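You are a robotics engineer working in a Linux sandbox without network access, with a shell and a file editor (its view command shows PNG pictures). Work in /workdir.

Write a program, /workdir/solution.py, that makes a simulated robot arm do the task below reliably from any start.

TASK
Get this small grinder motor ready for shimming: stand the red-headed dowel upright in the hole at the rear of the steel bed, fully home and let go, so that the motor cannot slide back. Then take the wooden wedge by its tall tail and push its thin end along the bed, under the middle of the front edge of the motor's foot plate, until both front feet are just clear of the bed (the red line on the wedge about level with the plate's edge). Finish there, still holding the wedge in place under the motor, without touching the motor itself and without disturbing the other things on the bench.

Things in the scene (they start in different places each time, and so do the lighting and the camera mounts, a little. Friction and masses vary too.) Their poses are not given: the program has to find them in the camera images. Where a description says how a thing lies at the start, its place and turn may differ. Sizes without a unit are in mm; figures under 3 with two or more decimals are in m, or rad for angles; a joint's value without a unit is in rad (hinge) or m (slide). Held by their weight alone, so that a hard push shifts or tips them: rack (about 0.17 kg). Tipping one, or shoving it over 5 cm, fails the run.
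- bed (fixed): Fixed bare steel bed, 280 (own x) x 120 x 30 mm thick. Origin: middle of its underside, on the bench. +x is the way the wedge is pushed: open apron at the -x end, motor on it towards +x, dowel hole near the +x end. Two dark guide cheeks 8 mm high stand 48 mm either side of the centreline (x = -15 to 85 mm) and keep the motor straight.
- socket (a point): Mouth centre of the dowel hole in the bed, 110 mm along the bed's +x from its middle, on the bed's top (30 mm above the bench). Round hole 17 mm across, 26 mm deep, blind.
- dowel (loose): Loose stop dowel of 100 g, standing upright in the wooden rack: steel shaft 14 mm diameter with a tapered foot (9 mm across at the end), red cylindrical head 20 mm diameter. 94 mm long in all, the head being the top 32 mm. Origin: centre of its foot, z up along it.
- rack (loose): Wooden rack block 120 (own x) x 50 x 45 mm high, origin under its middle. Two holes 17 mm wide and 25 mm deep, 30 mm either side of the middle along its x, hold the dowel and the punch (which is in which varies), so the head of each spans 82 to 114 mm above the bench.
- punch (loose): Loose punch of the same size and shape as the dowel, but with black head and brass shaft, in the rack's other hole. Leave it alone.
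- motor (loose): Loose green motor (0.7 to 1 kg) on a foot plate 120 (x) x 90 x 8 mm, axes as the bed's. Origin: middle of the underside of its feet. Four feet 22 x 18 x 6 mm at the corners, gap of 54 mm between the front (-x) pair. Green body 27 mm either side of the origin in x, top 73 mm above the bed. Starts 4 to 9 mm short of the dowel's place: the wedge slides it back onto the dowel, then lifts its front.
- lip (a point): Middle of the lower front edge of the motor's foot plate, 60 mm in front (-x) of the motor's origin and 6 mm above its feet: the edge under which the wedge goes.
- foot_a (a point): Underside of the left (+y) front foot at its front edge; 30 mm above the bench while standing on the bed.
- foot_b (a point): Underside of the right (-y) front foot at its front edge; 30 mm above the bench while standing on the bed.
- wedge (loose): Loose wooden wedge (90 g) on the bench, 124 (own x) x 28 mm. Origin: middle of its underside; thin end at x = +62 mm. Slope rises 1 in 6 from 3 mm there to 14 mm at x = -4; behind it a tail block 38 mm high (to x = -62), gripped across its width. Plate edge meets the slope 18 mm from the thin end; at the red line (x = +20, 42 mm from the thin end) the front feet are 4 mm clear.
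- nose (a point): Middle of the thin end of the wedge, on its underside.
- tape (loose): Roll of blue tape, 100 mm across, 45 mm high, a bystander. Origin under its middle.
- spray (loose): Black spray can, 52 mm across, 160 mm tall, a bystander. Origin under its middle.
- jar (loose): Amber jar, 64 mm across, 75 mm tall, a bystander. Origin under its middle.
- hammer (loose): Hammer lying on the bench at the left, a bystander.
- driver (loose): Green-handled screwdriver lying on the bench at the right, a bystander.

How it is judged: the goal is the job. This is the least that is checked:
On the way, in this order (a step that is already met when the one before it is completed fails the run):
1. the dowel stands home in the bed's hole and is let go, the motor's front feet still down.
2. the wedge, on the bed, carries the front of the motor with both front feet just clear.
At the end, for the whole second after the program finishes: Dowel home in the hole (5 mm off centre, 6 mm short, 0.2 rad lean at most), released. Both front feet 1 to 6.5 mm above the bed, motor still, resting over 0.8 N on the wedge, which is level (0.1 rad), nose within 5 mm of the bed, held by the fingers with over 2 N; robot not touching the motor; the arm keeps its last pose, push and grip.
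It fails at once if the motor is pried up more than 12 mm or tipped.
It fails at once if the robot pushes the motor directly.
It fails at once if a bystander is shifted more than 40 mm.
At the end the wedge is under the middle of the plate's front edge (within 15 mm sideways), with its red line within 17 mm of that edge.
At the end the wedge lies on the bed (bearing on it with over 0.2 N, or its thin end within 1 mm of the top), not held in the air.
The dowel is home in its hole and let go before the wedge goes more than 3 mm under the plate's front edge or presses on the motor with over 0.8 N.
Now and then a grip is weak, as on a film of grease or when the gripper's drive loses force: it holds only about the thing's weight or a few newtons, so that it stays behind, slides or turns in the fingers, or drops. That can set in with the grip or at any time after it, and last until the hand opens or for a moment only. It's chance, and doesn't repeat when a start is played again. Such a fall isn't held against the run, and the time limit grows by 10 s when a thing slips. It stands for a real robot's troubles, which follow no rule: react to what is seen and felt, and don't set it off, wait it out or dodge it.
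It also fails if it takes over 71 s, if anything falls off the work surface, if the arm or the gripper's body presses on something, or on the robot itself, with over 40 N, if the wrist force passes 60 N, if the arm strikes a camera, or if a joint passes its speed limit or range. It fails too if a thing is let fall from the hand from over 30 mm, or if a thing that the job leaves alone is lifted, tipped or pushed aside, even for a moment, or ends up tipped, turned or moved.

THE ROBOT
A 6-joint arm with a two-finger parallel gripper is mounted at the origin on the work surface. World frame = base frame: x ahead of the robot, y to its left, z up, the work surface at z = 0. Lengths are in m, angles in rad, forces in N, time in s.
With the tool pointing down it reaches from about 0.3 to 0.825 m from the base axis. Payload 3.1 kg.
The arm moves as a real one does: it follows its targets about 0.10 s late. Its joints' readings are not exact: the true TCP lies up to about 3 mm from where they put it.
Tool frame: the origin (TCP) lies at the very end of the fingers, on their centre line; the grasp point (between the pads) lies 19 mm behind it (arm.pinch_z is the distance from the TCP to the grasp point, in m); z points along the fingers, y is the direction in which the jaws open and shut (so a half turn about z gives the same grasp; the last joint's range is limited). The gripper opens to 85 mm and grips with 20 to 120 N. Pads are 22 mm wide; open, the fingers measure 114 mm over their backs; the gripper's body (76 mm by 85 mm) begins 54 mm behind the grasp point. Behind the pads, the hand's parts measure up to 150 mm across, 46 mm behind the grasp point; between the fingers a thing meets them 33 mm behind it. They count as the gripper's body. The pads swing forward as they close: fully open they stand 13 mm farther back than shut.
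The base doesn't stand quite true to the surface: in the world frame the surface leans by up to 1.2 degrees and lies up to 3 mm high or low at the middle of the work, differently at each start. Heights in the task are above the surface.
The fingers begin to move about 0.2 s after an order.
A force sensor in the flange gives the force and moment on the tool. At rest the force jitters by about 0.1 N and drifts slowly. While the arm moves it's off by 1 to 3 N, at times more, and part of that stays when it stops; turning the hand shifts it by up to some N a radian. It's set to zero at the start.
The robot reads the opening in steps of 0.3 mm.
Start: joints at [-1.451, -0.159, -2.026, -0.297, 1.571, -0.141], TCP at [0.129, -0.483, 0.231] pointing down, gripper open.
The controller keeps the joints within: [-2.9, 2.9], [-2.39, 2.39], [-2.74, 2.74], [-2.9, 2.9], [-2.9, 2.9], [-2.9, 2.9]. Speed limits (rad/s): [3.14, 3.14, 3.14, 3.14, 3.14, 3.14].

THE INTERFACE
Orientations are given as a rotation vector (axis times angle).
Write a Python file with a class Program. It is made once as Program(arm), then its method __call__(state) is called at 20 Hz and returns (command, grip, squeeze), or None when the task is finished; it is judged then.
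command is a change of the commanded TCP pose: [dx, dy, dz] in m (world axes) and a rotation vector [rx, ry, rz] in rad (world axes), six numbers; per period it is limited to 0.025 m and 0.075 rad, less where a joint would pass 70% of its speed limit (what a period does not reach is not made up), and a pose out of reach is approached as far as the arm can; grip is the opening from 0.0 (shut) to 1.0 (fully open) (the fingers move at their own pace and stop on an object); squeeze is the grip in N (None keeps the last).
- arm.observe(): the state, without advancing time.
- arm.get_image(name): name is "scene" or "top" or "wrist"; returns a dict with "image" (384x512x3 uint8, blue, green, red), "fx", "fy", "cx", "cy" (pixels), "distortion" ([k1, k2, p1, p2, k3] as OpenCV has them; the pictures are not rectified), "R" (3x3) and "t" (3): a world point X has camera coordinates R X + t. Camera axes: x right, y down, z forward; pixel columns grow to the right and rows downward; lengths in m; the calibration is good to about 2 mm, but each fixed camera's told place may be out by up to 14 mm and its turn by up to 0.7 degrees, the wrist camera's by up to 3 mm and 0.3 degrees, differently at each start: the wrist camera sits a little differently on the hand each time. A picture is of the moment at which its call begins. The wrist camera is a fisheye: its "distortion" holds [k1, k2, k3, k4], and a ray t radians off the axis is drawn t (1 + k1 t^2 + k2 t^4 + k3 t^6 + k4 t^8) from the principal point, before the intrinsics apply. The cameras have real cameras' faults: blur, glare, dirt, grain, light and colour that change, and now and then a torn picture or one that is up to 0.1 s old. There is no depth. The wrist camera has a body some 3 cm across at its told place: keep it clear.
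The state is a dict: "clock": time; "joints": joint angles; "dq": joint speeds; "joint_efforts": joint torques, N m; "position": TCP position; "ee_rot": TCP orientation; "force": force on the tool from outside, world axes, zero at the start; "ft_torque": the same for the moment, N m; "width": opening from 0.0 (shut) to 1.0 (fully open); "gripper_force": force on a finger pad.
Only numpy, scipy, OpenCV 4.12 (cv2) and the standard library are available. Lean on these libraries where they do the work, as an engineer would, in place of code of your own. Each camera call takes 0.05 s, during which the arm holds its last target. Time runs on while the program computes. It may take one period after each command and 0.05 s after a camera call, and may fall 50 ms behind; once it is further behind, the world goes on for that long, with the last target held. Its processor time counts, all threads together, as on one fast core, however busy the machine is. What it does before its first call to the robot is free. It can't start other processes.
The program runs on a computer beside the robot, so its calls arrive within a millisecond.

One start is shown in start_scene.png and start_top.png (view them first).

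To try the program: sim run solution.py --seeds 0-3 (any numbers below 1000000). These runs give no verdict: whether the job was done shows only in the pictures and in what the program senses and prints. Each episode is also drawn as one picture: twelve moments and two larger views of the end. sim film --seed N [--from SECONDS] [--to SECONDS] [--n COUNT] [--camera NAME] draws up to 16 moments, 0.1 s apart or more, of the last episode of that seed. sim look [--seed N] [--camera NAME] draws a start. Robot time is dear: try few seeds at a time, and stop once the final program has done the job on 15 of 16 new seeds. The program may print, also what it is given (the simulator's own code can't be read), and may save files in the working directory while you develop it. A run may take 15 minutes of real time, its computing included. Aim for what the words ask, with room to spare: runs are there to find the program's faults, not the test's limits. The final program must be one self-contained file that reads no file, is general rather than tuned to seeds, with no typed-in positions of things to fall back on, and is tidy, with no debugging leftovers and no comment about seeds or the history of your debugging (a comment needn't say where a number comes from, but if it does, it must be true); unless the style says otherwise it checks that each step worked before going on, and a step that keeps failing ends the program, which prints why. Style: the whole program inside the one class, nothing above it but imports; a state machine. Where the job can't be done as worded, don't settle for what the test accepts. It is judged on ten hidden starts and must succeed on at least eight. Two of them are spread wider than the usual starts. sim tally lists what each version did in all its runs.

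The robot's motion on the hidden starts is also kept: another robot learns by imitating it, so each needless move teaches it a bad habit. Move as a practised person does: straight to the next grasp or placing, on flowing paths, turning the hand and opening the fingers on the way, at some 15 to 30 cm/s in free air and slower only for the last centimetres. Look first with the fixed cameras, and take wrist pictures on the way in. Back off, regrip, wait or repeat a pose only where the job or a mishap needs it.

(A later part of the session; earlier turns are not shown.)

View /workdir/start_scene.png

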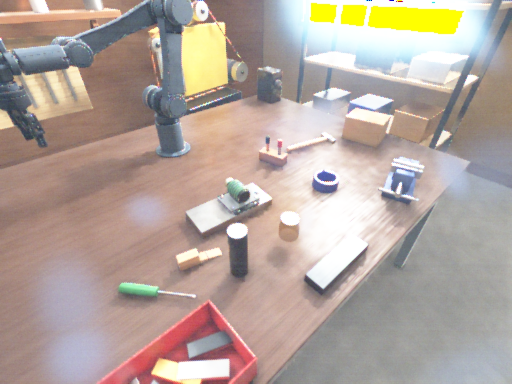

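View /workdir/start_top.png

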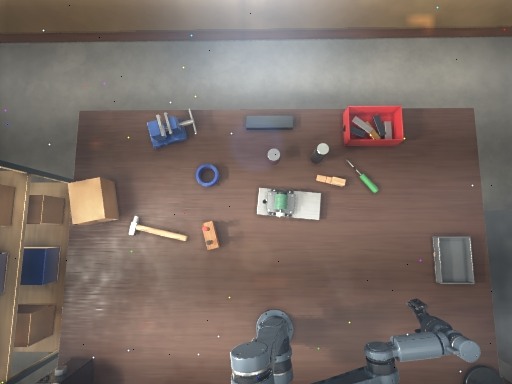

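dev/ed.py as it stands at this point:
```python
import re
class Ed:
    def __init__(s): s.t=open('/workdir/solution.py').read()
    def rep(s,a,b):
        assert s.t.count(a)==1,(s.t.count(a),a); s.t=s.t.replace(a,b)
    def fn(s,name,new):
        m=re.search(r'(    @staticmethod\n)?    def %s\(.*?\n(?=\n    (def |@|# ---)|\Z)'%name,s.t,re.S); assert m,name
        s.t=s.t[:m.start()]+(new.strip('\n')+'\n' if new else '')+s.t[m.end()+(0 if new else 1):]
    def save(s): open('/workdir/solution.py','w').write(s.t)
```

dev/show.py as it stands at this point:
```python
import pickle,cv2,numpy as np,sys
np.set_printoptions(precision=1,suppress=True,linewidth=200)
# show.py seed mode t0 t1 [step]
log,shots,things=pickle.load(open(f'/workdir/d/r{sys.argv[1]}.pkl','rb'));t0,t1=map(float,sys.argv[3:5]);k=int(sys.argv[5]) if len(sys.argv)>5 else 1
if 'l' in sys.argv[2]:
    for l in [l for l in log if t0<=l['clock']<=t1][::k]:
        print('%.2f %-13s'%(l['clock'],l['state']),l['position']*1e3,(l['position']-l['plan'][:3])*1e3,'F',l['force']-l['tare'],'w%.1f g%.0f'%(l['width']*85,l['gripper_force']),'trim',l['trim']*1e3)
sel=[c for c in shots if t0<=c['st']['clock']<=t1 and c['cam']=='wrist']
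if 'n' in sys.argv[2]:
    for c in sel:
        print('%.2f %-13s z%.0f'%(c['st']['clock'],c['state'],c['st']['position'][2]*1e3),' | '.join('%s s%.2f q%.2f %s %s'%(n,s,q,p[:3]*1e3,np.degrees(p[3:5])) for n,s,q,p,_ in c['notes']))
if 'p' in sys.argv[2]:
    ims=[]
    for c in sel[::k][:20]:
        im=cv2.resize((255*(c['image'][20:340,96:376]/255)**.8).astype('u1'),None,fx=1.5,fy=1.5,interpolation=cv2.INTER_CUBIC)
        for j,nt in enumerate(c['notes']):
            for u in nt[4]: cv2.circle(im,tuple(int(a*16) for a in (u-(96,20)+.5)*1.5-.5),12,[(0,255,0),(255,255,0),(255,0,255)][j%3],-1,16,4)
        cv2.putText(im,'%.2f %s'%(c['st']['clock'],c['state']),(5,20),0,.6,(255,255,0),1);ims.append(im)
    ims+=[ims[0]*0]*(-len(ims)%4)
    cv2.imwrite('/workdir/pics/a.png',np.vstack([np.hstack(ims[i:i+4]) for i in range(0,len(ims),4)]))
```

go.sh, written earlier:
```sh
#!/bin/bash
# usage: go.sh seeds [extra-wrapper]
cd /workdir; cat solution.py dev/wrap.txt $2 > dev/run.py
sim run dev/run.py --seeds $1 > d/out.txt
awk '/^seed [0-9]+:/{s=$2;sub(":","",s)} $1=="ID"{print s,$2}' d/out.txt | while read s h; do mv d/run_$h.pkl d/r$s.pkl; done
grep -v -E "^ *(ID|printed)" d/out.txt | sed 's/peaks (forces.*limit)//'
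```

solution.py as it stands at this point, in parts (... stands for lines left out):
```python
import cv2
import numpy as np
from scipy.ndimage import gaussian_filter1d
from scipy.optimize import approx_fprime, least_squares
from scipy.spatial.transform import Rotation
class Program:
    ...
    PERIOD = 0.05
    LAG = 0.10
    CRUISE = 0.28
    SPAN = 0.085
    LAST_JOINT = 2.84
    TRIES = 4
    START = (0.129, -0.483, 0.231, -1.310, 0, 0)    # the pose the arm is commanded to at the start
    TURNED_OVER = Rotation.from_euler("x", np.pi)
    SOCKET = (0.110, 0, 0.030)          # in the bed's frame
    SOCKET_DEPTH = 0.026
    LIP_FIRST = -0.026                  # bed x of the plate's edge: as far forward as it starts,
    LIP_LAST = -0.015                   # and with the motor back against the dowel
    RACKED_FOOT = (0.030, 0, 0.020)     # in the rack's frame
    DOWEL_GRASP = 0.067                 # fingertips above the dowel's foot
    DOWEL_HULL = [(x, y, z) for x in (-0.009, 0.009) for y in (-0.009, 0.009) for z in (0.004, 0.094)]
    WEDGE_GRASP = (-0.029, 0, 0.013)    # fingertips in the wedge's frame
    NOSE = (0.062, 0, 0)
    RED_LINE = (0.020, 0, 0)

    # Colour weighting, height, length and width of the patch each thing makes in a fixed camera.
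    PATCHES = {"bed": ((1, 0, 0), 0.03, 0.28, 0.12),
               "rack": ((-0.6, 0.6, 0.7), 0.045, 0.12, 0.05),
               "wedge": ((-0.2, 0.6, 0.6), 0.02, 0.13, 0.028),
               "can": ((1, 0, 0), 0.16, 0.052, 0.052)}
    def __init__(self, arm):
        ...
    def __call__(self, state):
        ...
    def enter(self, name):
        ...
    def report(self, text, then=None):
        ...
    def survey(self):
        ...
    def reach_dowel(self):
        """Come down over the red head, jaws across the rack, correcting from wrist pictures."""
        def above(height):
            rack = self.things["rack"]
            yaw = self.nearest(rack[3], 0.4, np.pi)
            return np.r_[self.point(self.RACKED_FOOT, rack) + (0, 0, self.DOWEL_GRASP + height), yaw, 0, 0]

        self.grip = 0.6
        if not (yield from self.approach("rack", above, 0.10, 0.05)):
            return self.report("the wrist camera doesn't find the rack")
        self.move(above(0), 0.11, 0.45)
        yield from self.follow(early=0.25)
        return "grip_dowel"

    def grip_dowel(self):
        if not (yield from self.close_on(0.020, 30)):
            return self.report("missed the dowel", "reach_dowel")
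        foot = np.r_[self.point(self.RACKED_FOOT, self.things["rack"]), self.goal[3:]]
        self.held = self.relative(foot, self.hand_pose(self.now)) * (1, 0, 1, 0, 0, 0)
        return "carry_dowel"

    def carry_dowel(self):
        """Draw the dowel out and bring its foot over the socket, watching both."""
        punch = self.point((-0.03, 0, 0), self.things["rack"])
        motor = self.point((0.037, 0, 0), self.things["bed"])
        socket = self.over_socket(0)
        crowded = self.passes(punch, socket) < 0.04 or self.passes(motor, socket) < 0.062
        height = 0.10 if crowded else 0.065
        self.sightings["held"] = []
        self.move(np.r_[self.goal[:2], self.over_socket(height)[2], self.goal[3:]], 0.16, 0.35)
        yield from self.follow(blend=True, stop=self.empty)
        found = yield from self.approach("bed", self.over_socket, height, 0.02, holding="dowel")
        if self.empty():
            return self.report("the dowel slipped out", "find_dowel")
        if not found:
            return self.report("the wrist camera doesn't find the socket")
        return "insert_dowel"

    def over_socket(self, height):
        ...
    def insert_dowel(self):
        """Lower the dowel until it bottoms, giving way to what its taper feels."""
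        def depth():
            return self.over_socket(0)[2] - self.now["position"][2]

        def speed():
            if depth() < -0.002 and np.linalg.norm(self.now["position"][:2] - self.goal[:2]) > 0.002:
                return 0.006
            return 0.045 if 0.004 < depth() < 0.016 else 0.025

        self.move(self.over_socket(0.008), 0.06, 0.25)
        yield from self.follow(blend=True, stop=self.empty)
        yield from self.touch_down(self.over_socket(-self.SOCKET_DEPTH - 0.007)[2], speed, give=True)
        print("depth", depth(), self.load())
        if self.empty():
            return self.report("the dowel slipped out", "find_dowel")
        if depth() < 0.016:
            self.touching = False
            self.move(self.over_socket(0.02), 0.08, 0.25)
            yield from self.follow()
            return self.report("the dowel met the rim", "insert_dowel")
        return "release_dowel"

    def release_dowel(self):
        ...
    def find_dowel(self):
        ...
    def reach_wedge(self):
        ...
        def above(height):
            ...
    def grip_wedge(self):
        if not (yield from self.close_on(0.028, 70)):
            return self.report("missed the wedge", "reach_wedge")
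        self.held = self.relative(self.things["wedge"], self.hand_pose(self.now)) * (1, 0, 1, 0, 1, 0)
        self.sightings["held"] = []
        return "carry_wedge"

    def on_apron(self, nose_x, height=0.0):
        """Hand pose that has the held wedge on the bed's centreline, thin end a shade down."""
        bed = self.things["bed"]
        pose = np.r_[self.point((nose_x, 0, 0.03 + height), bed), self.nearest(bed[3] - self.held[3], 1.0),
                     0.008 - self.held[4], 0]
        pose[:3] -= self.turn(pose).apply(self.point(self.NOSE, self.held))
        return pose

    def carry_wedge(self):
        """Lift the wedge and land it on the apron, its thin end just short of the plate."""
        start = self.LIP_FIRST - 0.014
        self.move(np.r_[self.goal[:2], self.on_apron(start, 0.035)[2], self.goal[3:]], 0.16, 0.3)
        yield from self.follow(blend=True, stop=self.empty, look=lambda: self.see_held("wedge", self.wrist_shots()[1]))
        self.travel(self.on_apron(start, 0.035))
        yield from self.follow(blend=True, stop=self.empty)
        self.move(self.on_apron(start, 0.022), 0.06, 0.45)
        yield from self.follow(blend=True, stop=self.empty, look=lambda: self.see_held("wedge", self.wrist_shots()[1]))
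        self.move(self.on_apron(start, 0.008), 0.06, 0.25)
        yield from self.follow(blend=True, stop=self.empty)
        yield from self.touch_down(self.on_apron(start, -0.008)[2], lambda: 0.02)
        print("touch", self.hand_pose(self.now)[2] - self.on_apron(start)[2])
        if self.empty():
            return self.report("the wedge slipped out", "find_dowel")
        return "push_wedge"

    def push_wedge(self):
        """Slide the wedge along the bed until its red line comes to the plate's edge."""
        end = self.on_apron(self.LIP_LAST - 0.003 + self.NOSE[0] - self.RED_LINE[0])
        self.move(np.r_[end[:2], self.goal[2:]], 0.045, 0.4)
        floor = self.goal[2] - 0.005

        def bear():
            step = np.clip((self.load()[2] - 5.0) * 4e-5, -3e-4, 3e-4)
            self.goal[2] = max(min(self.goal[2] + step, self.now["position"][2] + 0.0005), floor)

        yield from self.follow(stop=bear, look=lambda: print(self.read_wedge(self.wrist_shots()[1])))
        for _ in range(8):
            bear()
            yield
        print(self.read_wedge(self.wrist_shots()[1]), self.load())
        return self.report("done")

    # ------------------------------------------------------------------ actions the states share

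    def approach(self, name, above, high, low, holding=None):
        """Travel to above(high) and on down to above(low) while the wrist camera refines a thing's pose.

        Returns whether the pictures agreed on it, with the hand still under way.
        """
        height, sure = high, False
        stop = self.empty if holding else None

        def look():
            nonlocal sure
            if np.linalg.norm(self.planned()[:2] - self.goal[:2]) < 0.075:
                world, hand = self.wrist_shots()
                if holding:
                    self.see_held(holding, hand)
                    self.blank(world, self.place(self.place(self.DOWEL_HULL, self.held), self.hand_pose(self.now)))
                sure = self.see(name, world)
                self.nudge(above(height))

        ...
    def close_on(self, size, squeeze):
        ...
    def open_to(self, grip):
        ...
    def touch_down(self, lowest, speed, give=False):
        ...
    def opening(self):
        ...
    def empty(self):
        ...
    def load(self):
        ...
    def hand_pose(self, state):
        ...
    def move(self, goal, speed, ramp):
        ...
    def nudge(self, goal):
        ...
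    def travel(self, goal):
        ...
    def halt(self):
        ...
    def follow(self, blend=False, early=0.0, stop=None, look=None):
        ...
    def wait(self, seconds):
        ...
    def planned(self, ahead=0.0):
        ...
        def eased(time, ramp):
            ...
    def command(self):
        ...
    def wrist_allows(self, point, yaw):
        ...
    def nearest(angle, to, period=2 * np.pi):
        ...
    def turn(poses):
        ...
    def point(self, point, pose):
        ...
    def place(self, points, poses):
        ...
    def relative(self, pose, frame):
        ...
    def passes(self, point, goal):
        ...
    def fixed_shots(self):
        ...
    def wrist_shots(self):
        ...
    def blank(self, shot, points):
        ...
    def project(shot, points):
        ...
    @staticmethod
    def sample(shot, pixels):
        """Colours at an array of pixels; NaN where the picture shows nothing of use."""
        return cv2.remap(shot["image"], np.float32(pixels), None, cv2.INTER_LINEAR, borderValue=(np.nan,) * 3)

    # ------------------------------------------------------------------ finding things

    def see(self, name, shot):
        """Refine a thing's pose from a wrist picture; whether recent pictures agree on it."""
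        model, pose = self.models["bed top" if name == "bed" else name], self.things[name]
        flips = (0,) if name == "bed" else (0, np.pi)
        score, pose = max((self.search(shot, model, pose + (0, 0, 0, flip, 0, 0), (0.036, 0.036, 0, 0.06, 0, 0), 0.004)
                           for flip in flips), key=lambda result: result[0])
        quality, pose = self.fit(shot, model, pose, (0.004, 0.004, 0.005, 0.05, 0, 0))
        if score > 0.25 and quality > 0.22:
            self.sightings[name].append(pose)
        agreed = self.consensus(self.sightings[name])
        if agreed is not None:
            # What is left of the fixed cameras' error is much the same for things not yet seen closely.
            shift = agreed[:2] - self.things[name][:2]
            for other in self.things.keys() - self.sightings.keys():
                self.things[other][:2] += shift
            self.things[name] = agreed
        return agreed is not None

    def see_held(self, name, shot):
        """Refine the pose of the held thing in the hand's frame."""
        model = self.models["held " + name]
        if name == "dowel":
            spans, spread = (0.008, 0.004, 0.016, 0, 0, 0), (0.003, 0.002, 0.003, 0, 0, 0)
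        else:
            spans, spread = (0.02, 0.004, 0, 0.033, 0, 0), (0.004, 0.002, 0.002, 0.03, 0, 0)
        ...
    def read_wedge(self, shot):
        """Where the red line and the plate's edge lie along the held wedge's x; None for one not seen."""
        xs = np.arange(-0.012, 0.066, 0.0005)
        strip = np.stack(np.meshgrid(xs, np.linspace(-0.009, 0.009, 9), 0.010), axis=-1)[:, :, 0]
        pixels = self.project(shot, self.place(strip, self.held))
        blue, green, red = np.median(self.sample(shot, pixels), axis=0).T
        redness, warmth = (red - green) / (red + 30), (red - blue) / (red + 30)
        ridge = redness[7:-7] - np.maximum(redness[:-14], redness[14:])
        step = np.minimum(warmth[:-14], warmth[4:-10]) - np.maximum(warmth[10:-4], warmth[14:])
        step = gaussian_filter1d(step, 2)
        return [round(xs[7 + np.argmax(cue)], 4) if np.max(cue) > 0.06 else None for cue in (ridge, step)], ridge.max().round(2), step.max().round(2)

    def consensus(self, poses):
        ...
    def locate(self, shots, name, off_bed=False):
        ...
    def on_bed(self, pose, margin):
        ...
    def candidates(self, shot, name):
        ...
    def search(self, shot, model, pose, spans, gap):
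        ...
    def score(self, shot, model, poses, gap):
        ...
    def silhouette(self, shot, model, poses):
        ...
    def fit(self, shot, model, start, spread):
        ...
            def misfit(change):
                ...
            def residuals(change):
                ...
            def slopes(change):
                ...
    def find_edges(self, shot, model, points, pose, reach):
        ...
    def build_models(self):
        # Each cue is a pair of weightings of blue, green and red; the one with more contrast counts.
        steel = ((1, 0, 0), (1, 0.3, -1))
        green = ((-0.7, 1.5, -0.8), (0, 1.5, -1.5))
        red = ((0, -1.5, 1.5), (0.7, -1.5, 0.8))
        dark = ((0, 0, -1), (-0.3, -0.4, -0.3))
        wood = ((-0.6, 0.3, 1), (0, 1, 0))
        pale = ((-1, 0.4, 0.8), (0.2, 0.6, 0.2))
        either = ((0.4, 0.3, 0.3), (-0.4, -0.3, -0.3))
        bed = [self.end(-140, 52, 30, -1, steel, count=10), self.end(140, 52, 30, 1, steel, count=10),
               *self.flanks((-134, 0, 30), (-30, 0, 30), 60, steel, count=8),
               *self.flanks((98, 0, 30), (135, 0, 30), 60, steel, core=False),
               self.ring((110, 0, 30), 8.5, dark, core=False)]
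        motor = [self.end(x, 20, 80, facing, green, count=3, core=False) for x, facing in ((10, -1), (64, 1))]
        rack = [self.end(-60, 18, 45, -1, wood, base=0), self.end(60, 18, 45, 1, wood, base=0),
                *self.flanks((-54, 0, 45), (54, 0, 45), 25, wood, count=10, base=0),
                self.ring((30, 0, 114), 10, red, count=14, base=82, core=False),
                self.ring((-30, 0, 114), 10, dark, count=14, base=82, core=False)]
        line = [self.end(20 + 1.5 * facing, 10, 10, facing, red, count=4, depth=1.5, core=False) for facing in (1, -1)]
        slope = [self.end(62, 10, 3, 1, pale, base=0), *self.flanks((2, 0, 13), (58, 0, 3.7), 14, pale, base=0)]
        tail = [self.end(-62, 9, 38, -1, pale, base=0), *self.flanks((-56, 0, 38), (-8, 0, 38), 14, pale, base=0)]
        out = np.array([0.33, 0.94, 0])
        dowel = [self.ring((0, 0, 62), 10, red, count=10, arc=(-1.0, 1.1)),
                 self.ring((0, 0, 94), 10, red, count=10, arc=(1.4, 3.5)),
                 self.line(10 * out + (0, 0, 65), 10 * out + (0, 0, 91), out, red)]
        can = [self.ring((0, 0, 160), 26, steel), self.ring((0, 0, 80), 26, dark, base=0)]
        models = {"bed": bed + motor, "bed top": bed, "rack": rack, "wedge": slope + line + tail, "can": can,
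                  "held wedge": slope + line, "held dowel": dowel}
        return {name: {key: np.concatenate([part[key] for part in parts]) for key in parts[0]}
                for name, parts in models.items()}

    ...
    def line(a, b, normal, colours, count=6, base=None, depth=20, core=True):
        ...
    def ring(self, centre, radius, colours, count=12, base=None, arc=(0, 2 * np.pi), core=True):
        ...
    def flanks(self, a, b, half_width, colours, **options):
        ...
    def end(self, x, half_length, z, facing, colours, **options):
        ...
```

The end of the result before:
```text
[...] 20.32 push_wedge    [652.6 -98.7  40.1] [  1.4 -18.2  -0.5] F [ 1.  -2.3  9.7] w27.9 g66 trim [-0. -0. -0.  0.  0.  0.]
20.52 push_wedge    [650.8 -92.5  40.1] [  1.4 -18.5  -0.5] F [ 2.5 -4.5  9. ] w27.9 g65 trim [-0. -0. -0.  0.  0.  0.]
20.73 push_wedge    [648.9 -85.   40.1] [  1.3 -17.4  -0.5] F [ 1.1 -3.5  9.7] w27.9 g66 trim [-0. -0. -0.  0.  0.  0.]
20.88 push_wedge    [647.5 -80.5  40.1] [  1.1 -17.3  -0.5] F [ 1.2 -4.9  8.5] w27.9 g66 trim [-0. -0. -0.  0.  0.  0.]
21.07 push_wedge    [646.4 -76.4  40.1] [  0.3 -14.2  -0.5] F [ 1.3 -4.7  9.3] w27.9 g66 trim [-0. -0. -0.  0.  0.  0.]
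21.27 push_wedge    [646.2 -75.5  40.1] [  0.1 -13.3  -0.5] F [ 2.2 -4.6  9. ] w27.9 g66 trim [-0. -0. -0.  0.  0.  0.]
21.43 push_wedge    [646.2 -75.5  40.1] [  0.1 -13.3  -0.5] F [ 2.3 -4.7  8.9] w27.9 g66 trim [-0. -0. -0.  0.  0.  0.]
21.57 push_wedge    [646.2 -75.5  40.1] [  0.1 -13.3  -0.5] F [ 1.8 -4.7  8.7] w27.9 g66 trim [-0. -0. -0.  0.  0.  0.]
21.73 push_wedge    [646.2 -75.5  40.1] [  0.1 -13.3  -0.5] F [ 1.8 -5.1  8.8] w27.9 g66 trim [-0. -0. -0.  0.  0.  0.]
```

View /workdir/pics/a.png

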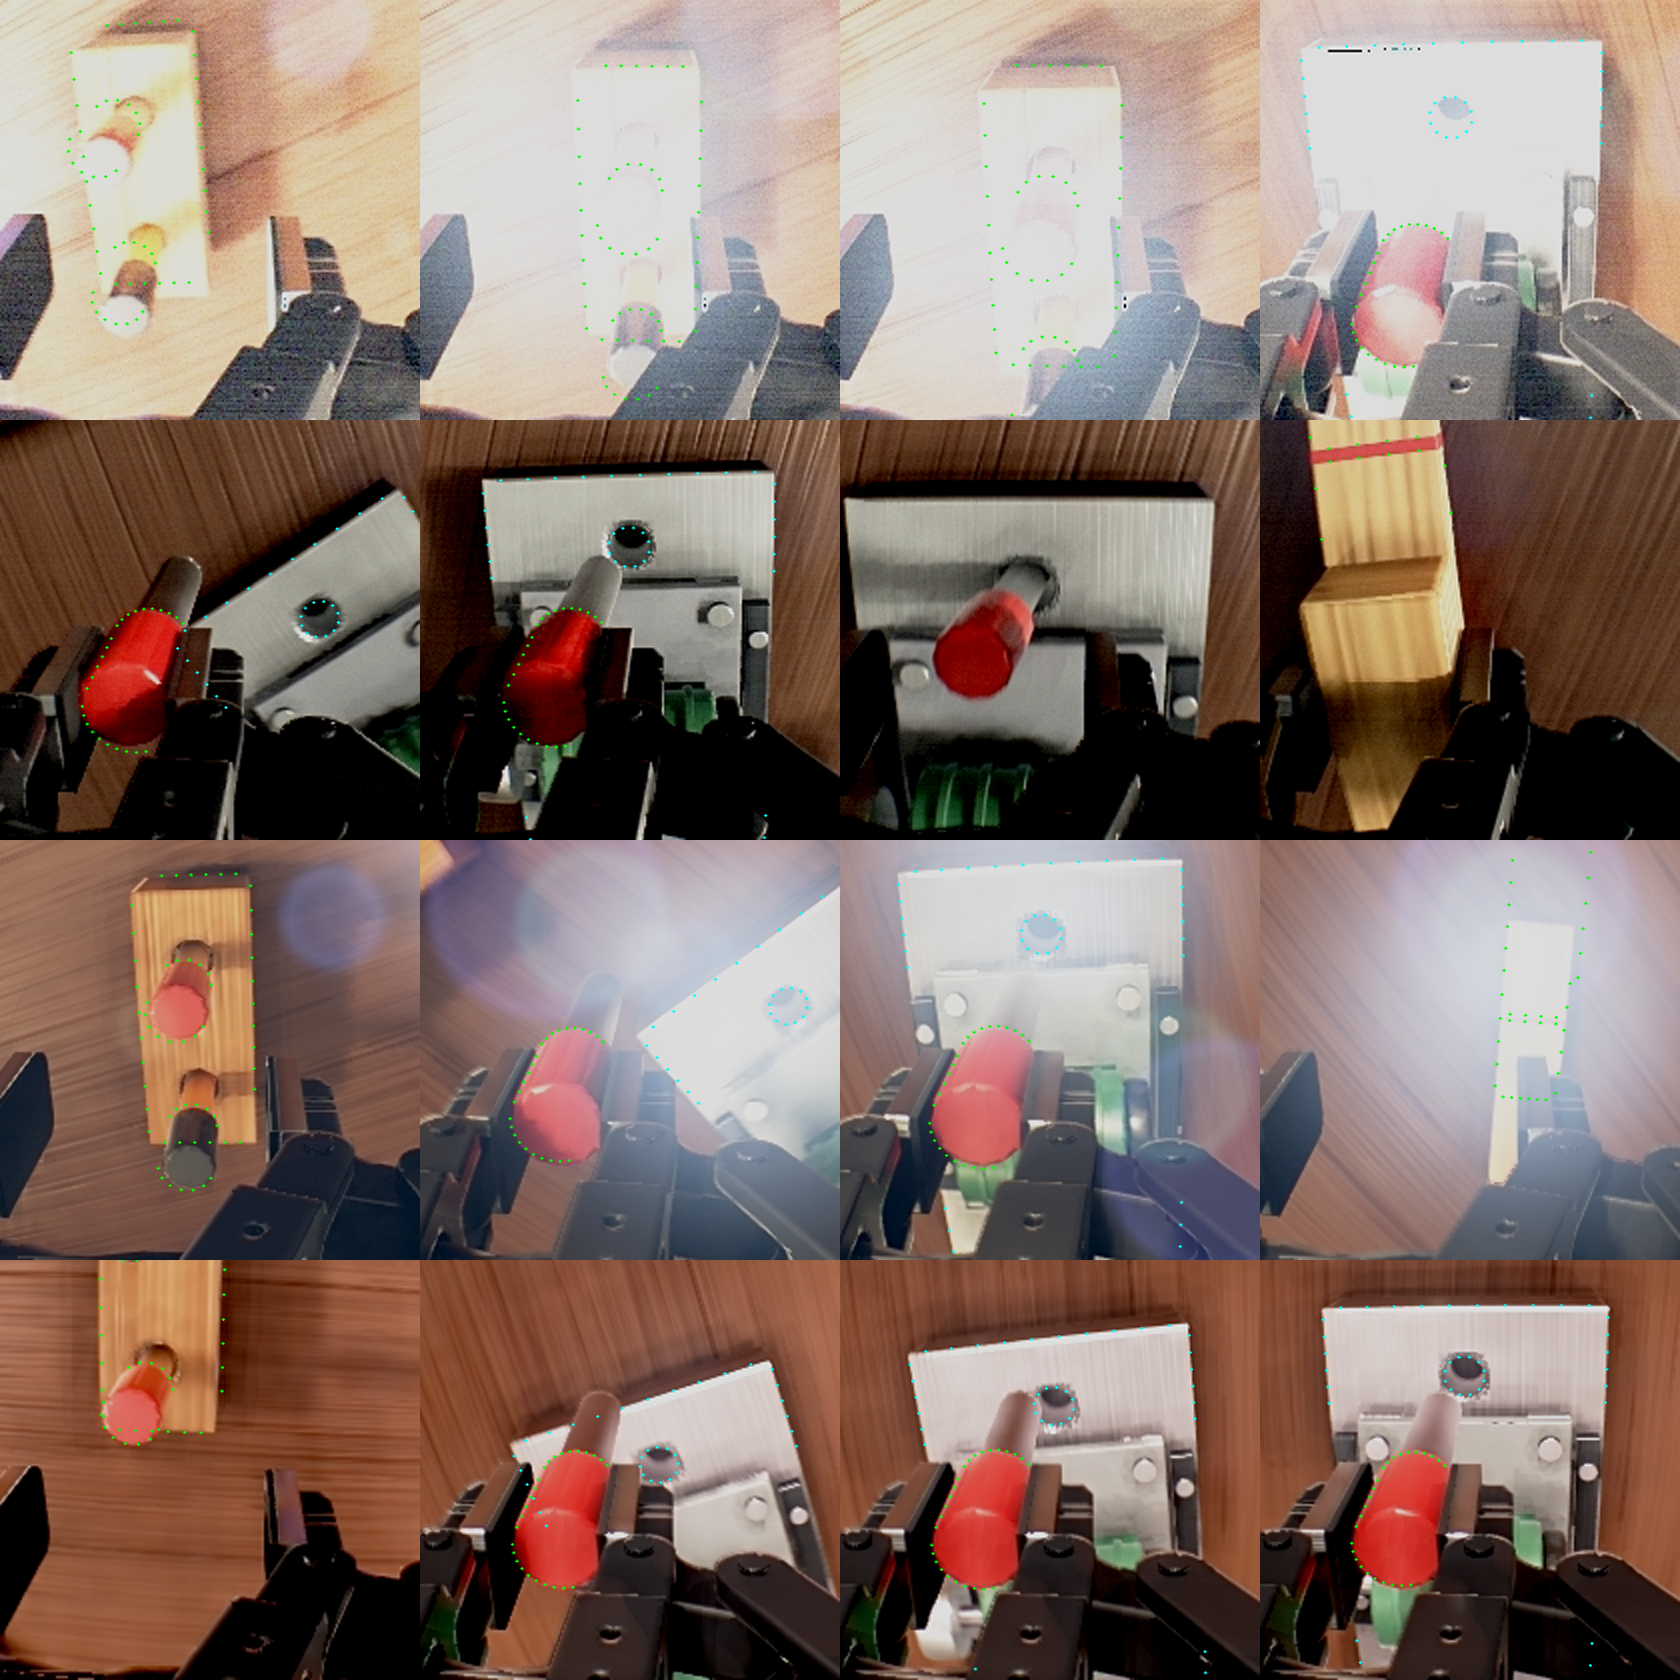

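```bash
cd /workdir; cat > dev/e2.py <<'E'
from ed import Ed
e=Ed()
e.fn('see','''
    def see(self, name, shot):
        """Refine a thing's pose from a wrist picture; whether the pictures so far agree on it."""
        model, spans = self.models.get(name + " top", self.models[name]), (0.036, 0.036, 0, 0.06, 0, 0)
        score, pose = self.search(shot, model, self.things[name], spans, 0.004)
        if name != "bed":
            turned = self.search(shot, model, self.things[name] + (0, 0, 0, np.pi, 0, 0), spans, 0.004)
            if turned[0] > max(score + 0.08, 0.42):
                score, pose = turned
        quality, pose = self.fit(shot, model, pose, (0.004, 0.004, 0.004, 0.05, 0, 0))
        if score > 0.22 and quality > 0.2:
            self.sightings[name].append((quality, pose))
        agreed = self.consensus(self.sightings[name])
        if agreed is not None:
            # The fixed cameras' error is much the same for the things not yet seen closely.
            for other in self.things.keys() - self.sightings.keys():
                self.things[other][:2] += agreed[:2] - self.things[name][:2]
            self.things[name] = agreed
        return agreed is not None
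''')
e.fn('consensus','''
    def consensus(self, sightings):
        """Mean of the best group of (quality, pose) that agree, which leaves out stale and torn pictures."""
        if len(sightings) < 2:
            return None
        poses = np.array([pose for _, pose in sightings])
        weights = np.array([quality for quality, _ in sightings]) ** 2 * 0.6 ** np.arange(len(poses))[::-1]
        changes = poses - poses[:, None]
        changes[..., 3] = self.nearest(changes[..., 3], 0)
        close = np.linalg.norm(changes * (1, 1, 0.4, 0.04, 0.04, 0.04), axis=2) < 0.003
        support = (close @ weights) * (close.sum(axis=1) > 1)
        best = support.argmax()
        if support[best] < 0.5 * weights.max():
            return None
        return poses[best] + np.average(changes[best], axis=0, weights=close[best] * weights)
''')
e.fn('see_held','''
    def see_held(self, name, shot, spans):
        """Refine the held thing's pose in the hand's frame, in the coordinates that spans allow."""
        model = self.models["held " + name]
        score, pose = self.search(shot, model, self.held, spans, 0.002)
        quality, pose = self.fit(shot, model, pose, np.minimum(spans, (0.003, 0.003, 0.003, 0.03, 0.03, 0.03)))
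        if score > 0.3 and quality > 0.5:
            self.held = pose
''')
e.rep('self.see_held(holding, hand)','self.see_held(holding, hand, (0, 0, 0.024, 0, 0, 0))')
e.rep('''(1, 0, 1, 0, 0, 0)
''','''(1, 0, 1, 0, 0, 0)
        self.see_held("dowel", self.wrist_shots()[1], (0.012, 0.006, 0, 0, 0, 0))
''')
e.rep('''        self.sightings["held"] = []
        self.move(''','''        self.move(''')
e.rep('''        self.sightings["held"] = []
''','''        self.see_held("wedge", self.wrist_shots()[1], (0.008, 0.008, 0, 0.2, 0, 0))
''')
e.fn('carry_wedge','''
    def carry_wedge(self):
        """Lift the wedge and land it on the apron, its thin end just short of the plate."""
        def look():
            self.see_held("wedge", self.wrist_shots()[1], (0.01, 0.004, 0, 0.066, 0, 0))

        start = self.LIP_FIRST - 0.012
        self.move(np.r_[self.goal[:2], self.on_apron(start, 0.04)[2], self.goal[3:]], 0.16, 0.35)
        yield from self.follow(blend=True, stop=self.empty)
        self.travel(self.on_apron(start, 0.04))
        yield from self.follow(blend=True, stop=self.empty)
        look()
        self.move(self.on_apron(start, 0.008), 0.06, 0.55)
        yield from self.follow(blend=True, stop=self.empty)
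        look()
        yield from self.touch_down(self.on_apron(start, -0.008)[2], lambda: 0.02)
        print("touch", self.now["position"][2] - self.on_apron(start)[2])
        if self.empty():
            return self.report("the wedge slipped out", "find_dowel")
        return "push_wedge"
''')
e.fn('push_wedge','''
    def push_wedge(self):
        """Slide the wedge along the bed, bearing lightly on it, until its red line comes to the plate's edge."""
        def bed_x(wedge_x):
            point = self.point(self.point((wedge_x, 0, 0), self.held), self.hand_pose(self.now))
            return (point - self.things["bed"][:3]) @ forward

        forward = self.turn(self.things["bed"]).apply((1, 0, 0))
        lip, speed, floor, rested = self.LIP_LAST, 0.0, self.goal[2] - 0.005, 0
        self.touching = True
        for _ in range(160):
            if self.now["clock"] > self.last_look + 0.27:
                line, edge = self.read_wedge(self.wrist_shots()[1])
                print("read", line, edge, edge and bed_x(edge), bed_x(0.02))
                if line is not None and edge is not None and 0.006 < edge - line < 0.016:
                    lip = np.clip(bed_x(edge), self.LIP_FIRST, self.LIP_LAST + 0.005)
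                if line is not None:
                    self.held[0] += line - self.RED_LINE
            to_go = lip - 0.003 - bed_x(self.RED_LINE)
            speed = min(speed + 0.015, 0.055, 0.006 + 3 * to_go) if to_go > 0 else 0.0
            self.goal[:2] += forward[:2] * speed * self.PERIOD
            lift = np.clip((self.load()[2] - 5.0) * 4e-5, -3e-4, 3e-4)
            self.goal[2] = max(min(self.goal[2] + lift, self.now["position"][2] + 0.0005), floor)
            rested = rested + 1 if to_go <= 0 and self.load()[2] > 2 else 0
            if rested > 5:
                break
            yield
        print(to_go, self.load(), self.held)
        return self.report("done")
''')
e.rep('RED_LINE = (0.020, 0, 0)','RED_LINE = 0.020')
e.rep('np.minimum(warmth[:-14], warmth[4:-10]) - np.maximum(warmth[10:-4], warmth[14:])','np.minimum(np.roll(warmth, 5)[:-14], warmth[4:-10]) - np.maximum(warmth[10:-4], warmth[14:])')
e.rep('[round(xs[7 + np.argmax(cue)], 4) if np.max(cue) > 0.06 else None for cue in (ridge, step)], ridge.max().round(2), step.max().round(2)','[round(float(xs[7 + np.argmax(cue)]),4) if np.max(cue) > 0.05 else None for cue in (ridge, step)]')
e.rep('''        rack = [self.end(-60, 18, 45, -1, wood, base=0), self.end(60, 18, 45, 1, wood, base=0),
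                *self.flanks((-54, 0, 45), (54, 0, 45), 25, wood, count=10, base=0),
                self.ring((30, 0, 114), 10, red, count=14, base=82, core=False),
                self.ring((-30, 0, 114), 10, dark, count=14, base=82, core=False)]
''','''        rack, rack_top = ([self.end(-60, 18, 45, -1, wood, base=base), self.end(60, 18, 45, 1, wood, base=base),
                           *self.flanks((-54, 0, 45), (54, 0, 45), 25, wood, count=10, base=base),
                           self.ring((30, 0, 114), 10, red, count=14, base=82, core=False),
                           self.ring((-30, 0, 114), 10, dark, count=14, base=82, core=False)] for base in (0, None))
''')
e.rep('"rack": rack,','"rack": rack, "rack top": rack_top,')
e.rep('if depth() < 0.016:','if depth() < 0.014:')
e.save()
E
cd dev; python3 e2.py; cd ..; dev/go.sh 0-7 | grep -v -E "read|drawn"; grep read d/out.txt | head -24;  python3 dev/show.py 0 n 0 12
```

```text
seed 0: ran (20.9 s, 0.15 s of it while the program computed)
  : {'wrist_N': 11.95, 'joint_speed': 0.49}
    depth 0.026892936278181886 [-1.68304748  0.27305091  4.86131454]
    touch -0.004043746492026719
    -0.00075245733314264 [-0.716374   -2.29983997  7.89431254] [ 0.0681368  -0.00167786 -0.01308987  0.00854908 -0.00065406  0.        ]
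    19.6 s, push_wedge: done
    reach_dowel@0.0 grip_dowel@6.0 carry_dowel@6.6 insert_dowel@9.2 release_dowel@11.2 reach_wedge@11.9 grip_wedge@15.1 carry_wedge@15.5 push_wedge@18.3 None@19.6
seed 1: ran (21.95 s, 0.15 s of it while the program computed)
  : {'wrist_N': 10.82, 'joint_speed': 0.45}
    depth 0.02851642658355015 [-0.99852672 -0.22211425  8.42168342]
    touch -0.004131012324053607
    -0.0008591497992253179 [ 1.55152199 -4.37390318  9.040608  ] [ 0.02683392  0.00541801 -0.01300969  0.10231985 -0.00031528  0.        ]
    20.6 s, push_wedge: done
    reach_dowel@0.0 grip_dowel@5.0 carry_dowel@5.5 insert_dowel@8.4 release_dowel@10.1 reach_wedge@10.8 grip_wedge@14.5 carry_wedge@14.9 push_wedge@18.4 None@20.6
seed 2: ran (21.76 s, 0.16 s of it while the program computed)
  : {'wrist_N': 13.79, 'joint_speed': 0.47}
    depth 0.026945454835045124 [-0.08413672  0.26691158  7.77347121]
    touch -0.0028936537389711164
    -0.0009100102696020483 [-1.39659657 -4.82435985  5.34121763] [ 0.02724643 -0.00083607 -0.01308031  0.0053436   0.00126909  0.        ]
    20.5 s, push_wedge: done
    reach_dowel@0.0 grip_dowel@5.3 carry_dowel@5.8 insert_dowel@8.4 release_dowel@10.2 reach_wedge@10.9 grip_wedge@14.6 carry_wedge@15.1 push_wedge@18.1 None@20.5
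seed 3: ran (21.1 s, 0.25 s of it while the program computed)
  : {'wrist_N': 13.88, 'joint_speed': 0.48}
    depth 0.02804094555741382 [-2.65929872 -2.48029994 11.65284567]
    touch -0.0027380035426378263
    -0.0005191177853237985 [ 5.68910663e-03 -5.21603316e+00  9.68768499e+00] [ 0.02701606 -0.00059773 -0.01282634  0.00249494  0.00143509  0.        ]
    19.8 s, push_wedge: done
    reach_dowel@0.0 grip_dowel@5.3 carry_dowel@5.8 insert_dowel@8.4 release_dowel@10.2 reach_wedge@10.9 grip_wedge@14.2 carry_wedge@14.7 push_wedge@17.4 None@19.8
seed 4: ran (21.41 s, 0.21 s of it while the program computed)
  : {'wrist_N': 14.42, 'joint_speed': 0.45}
    depth 0.028854889476702075 [-0.79936527  0.09612365  8.53393765]
    touch -0.0035005545659272178
    -0.0005161015362255966 [-1.54862352 -3.73074737  5.53598065] [ 0.02705122  0.00056325 -0.01261512 -0.00603414  0.00136289  0.        ]
    20.1 s, push_wedge: done
    reach_dowel@0.0 grip_dowel@5.2 carry_dowel@5.7 insert_dowel@8.6 release_dowel@10.2 reach_wedge@11.0 grip_wedge@14.5 carry_wedge@15.0 push_wedge@18.1 None@20.1
seed 5: ran (21.49 s, 0.14 s of it while the program computed)
  : {'wrist_N': 14.87, 'joint_speed': 0.5}
    depth 0.024443130326496643 [-1.68117802  0.63744991 10.11268946]
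    touch -0.0034533039083099876
    -0.00042936322970769936 [-0.42895656 -3.55898509  6.22973565] [ 0.02543379 -0.00118779 -0.013549    0.00704587 -0.00132961  0.        ]
    20.2 s, push_wedge: done
    reach_dowel@0.0 grip_dowel@5.1 carry_dowel@5.6 insert_dowel@8.1 release_dowel@10.0 reach_wedge@10.8 grip_wedge@14.2 carry_wedge@14.6 push_wedge@17.5 None@20.2
seed 6: ran (21.7 s, 0.15 s of it while the program computed)
  : {'wrist_N': 9.41, 'joint_speed': 0.5}
    depth 0.03022593401703734 [-1.99609379  0.491927    6.78856508]
    touch -0.002558879830003649
    -0.0009888276721776758 [ 0.12557461 -4.50550198  6.38044361] [ 0.0285235   0.00030609 -0.01392528 -0.00105174 -0.00192471  0.        ]
    20.4 s, push_wedge: done
    reach_dowel@0.0 grip_dowel@5.4 carry_dowel@6.0 insert_dowel@8.2 release_dowel@9.9 reach_wedge@10.7 grip_wedge@14.4 carry_wedge@14.9 push_wedge@18.1 None@20.4
seed 7: ran (21.62 s, 0.33 s of it while the program computed)
  : {'wrist_N': 13.56, 'joint_speed': 0.48}
    depth 0.029461458121719672 [-2.2028079  -0.16694613  5.98612681]
    touch -0.0026775606385531087
    -0.0010139119536801654 [-0.86323608 -4.03820892  5.2750183 ] [ 0.02863751  0.00035707 -0.01339026  0.00571376  0.00106566  0.        ]
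    20.3 s, push_wedge: done
    reach_dowel@0.0 grip_dowel@5.7 carry_dowel@6.2 insert_dowel@8.8 release_dowel@10.6 reach_wedge@11.4 grip_wedge@14.9 carry_wedge@15.3 push_wedge@18.3 None@20.3
8 run
    read 0.019 None None -0.08001377651581802
    read 0.02 None None -0.08094013653006406
    read 0.0615 None None -0.07100844835943158
    read None None None -0.019065493865459134
    read None None None -0.017244170882704624
    read 0.02 0.062 -0.037946640746091435 -0.07994378756688102
    read 0.02 0.062 -0.035989866760498486 -0.07798198444820453
    read 0.02 0.062 -0.022552018666241222 -0.06454497009487518
    read 0.02 0.047 -0.023837140984238173 -0.050832660890436546
    read 0.02 0.0435 -0.01451486979790647 -0.038010752518082794
    read 0.02 0.031 -0.014120728165759813 -0.025118825205372793
    read 0.0195 0.0235 -0.01463459829399015 -0.01813399390268518
    read 0.02 0.0215 -0.014803868772266995 -0.01630361017695614
    read 0.0195 0.062 -0.037631054105886574 -0.07962838446236142
    read 0.0205 0.062 -0.03801609951372588 -0.08001465847333306
    read 0.02 0.062 -0.028108036404471987 -0.07010414330247525
    read 0.02 0.052 -0.02291077747300096 -0.05490937310124524
    read 0.02 0.042 -0.021787239907611552 -0.04378379978637499
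    read 0.02 0.0345 -0.015857962019037913 -0.030355630280118475
    read 0.0195 0.0185 -0.022365218301885235 -0.02086545365756968
    read None 0.0185 -0.019703521185791596 -0.018203756359574955
    read 0.0195 0.062 -0.03952586689299526 -0.08152143916882708
    read 0.0205 0.062 -0.03988733395945293 -0.08188444740473468
    read 0.02 0.062 -0.03014550320196315 -0.07214401520319523
3.80 reach_dowel   z191 rack top s0.27 q0.27 [531.2 319.8   0.3] [336.5   0. ]
4.05 reach_dowel   z188 rack top s0.41 q0.38 [531.1 327.9   2.5] [336.7   0. ]
4.30 reach_dowel   z177 rack top s0.33 q0.24 [529.3 330.6   3. ] [336.2   0. ]
4.50 reach_dowel   z166 rack top s0.33 q0.21 [526.5 331.3   0.5] [336.1   0. ]
4.70 reach_dowel   z156 rack top s0.34 q0.14 [532.7 328.8   0.7] [335.6   0. ]
4.90 reach_dowel   z144 rack top s0.33 q0.26 [530.7 330.1   2.3] [335.5   0. ]
5.10 reach_dowel   z139 rack top s0.32 q0.22 [537.1 325.9   2.3] [337.5   0. ]
6.60 grip_dowel    z90 held dowel s0.43 q0.59 [  0.9  -0.7 -67.3] [0. 0.]
8.50 carry_dowel   z163 held dowel s0.49 q0.35 [  0.9  -0.7 -69.1] [0. 0.] | bed top s0.32 q0.19 [657.9 -34.4  -0. ] [69.7  0. ]
8.75 carry_dowel   z163 held dowel s0.42 q0.42 [  0.9  -0.7 -70.2] [0. 0.] | bed top s0.30 q0.31 [663.  -44.3   1.1] [73.3  0. ]
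9.00 carry_dowel   z159 held dowel s0.47 q0.42 [  0.9  -0.7 -70.8] [0. 0.] | bed top s0.37 q0.45 [661.5 -43.2   5.5] [73.  0.]
11.90 release_dowel z102
```

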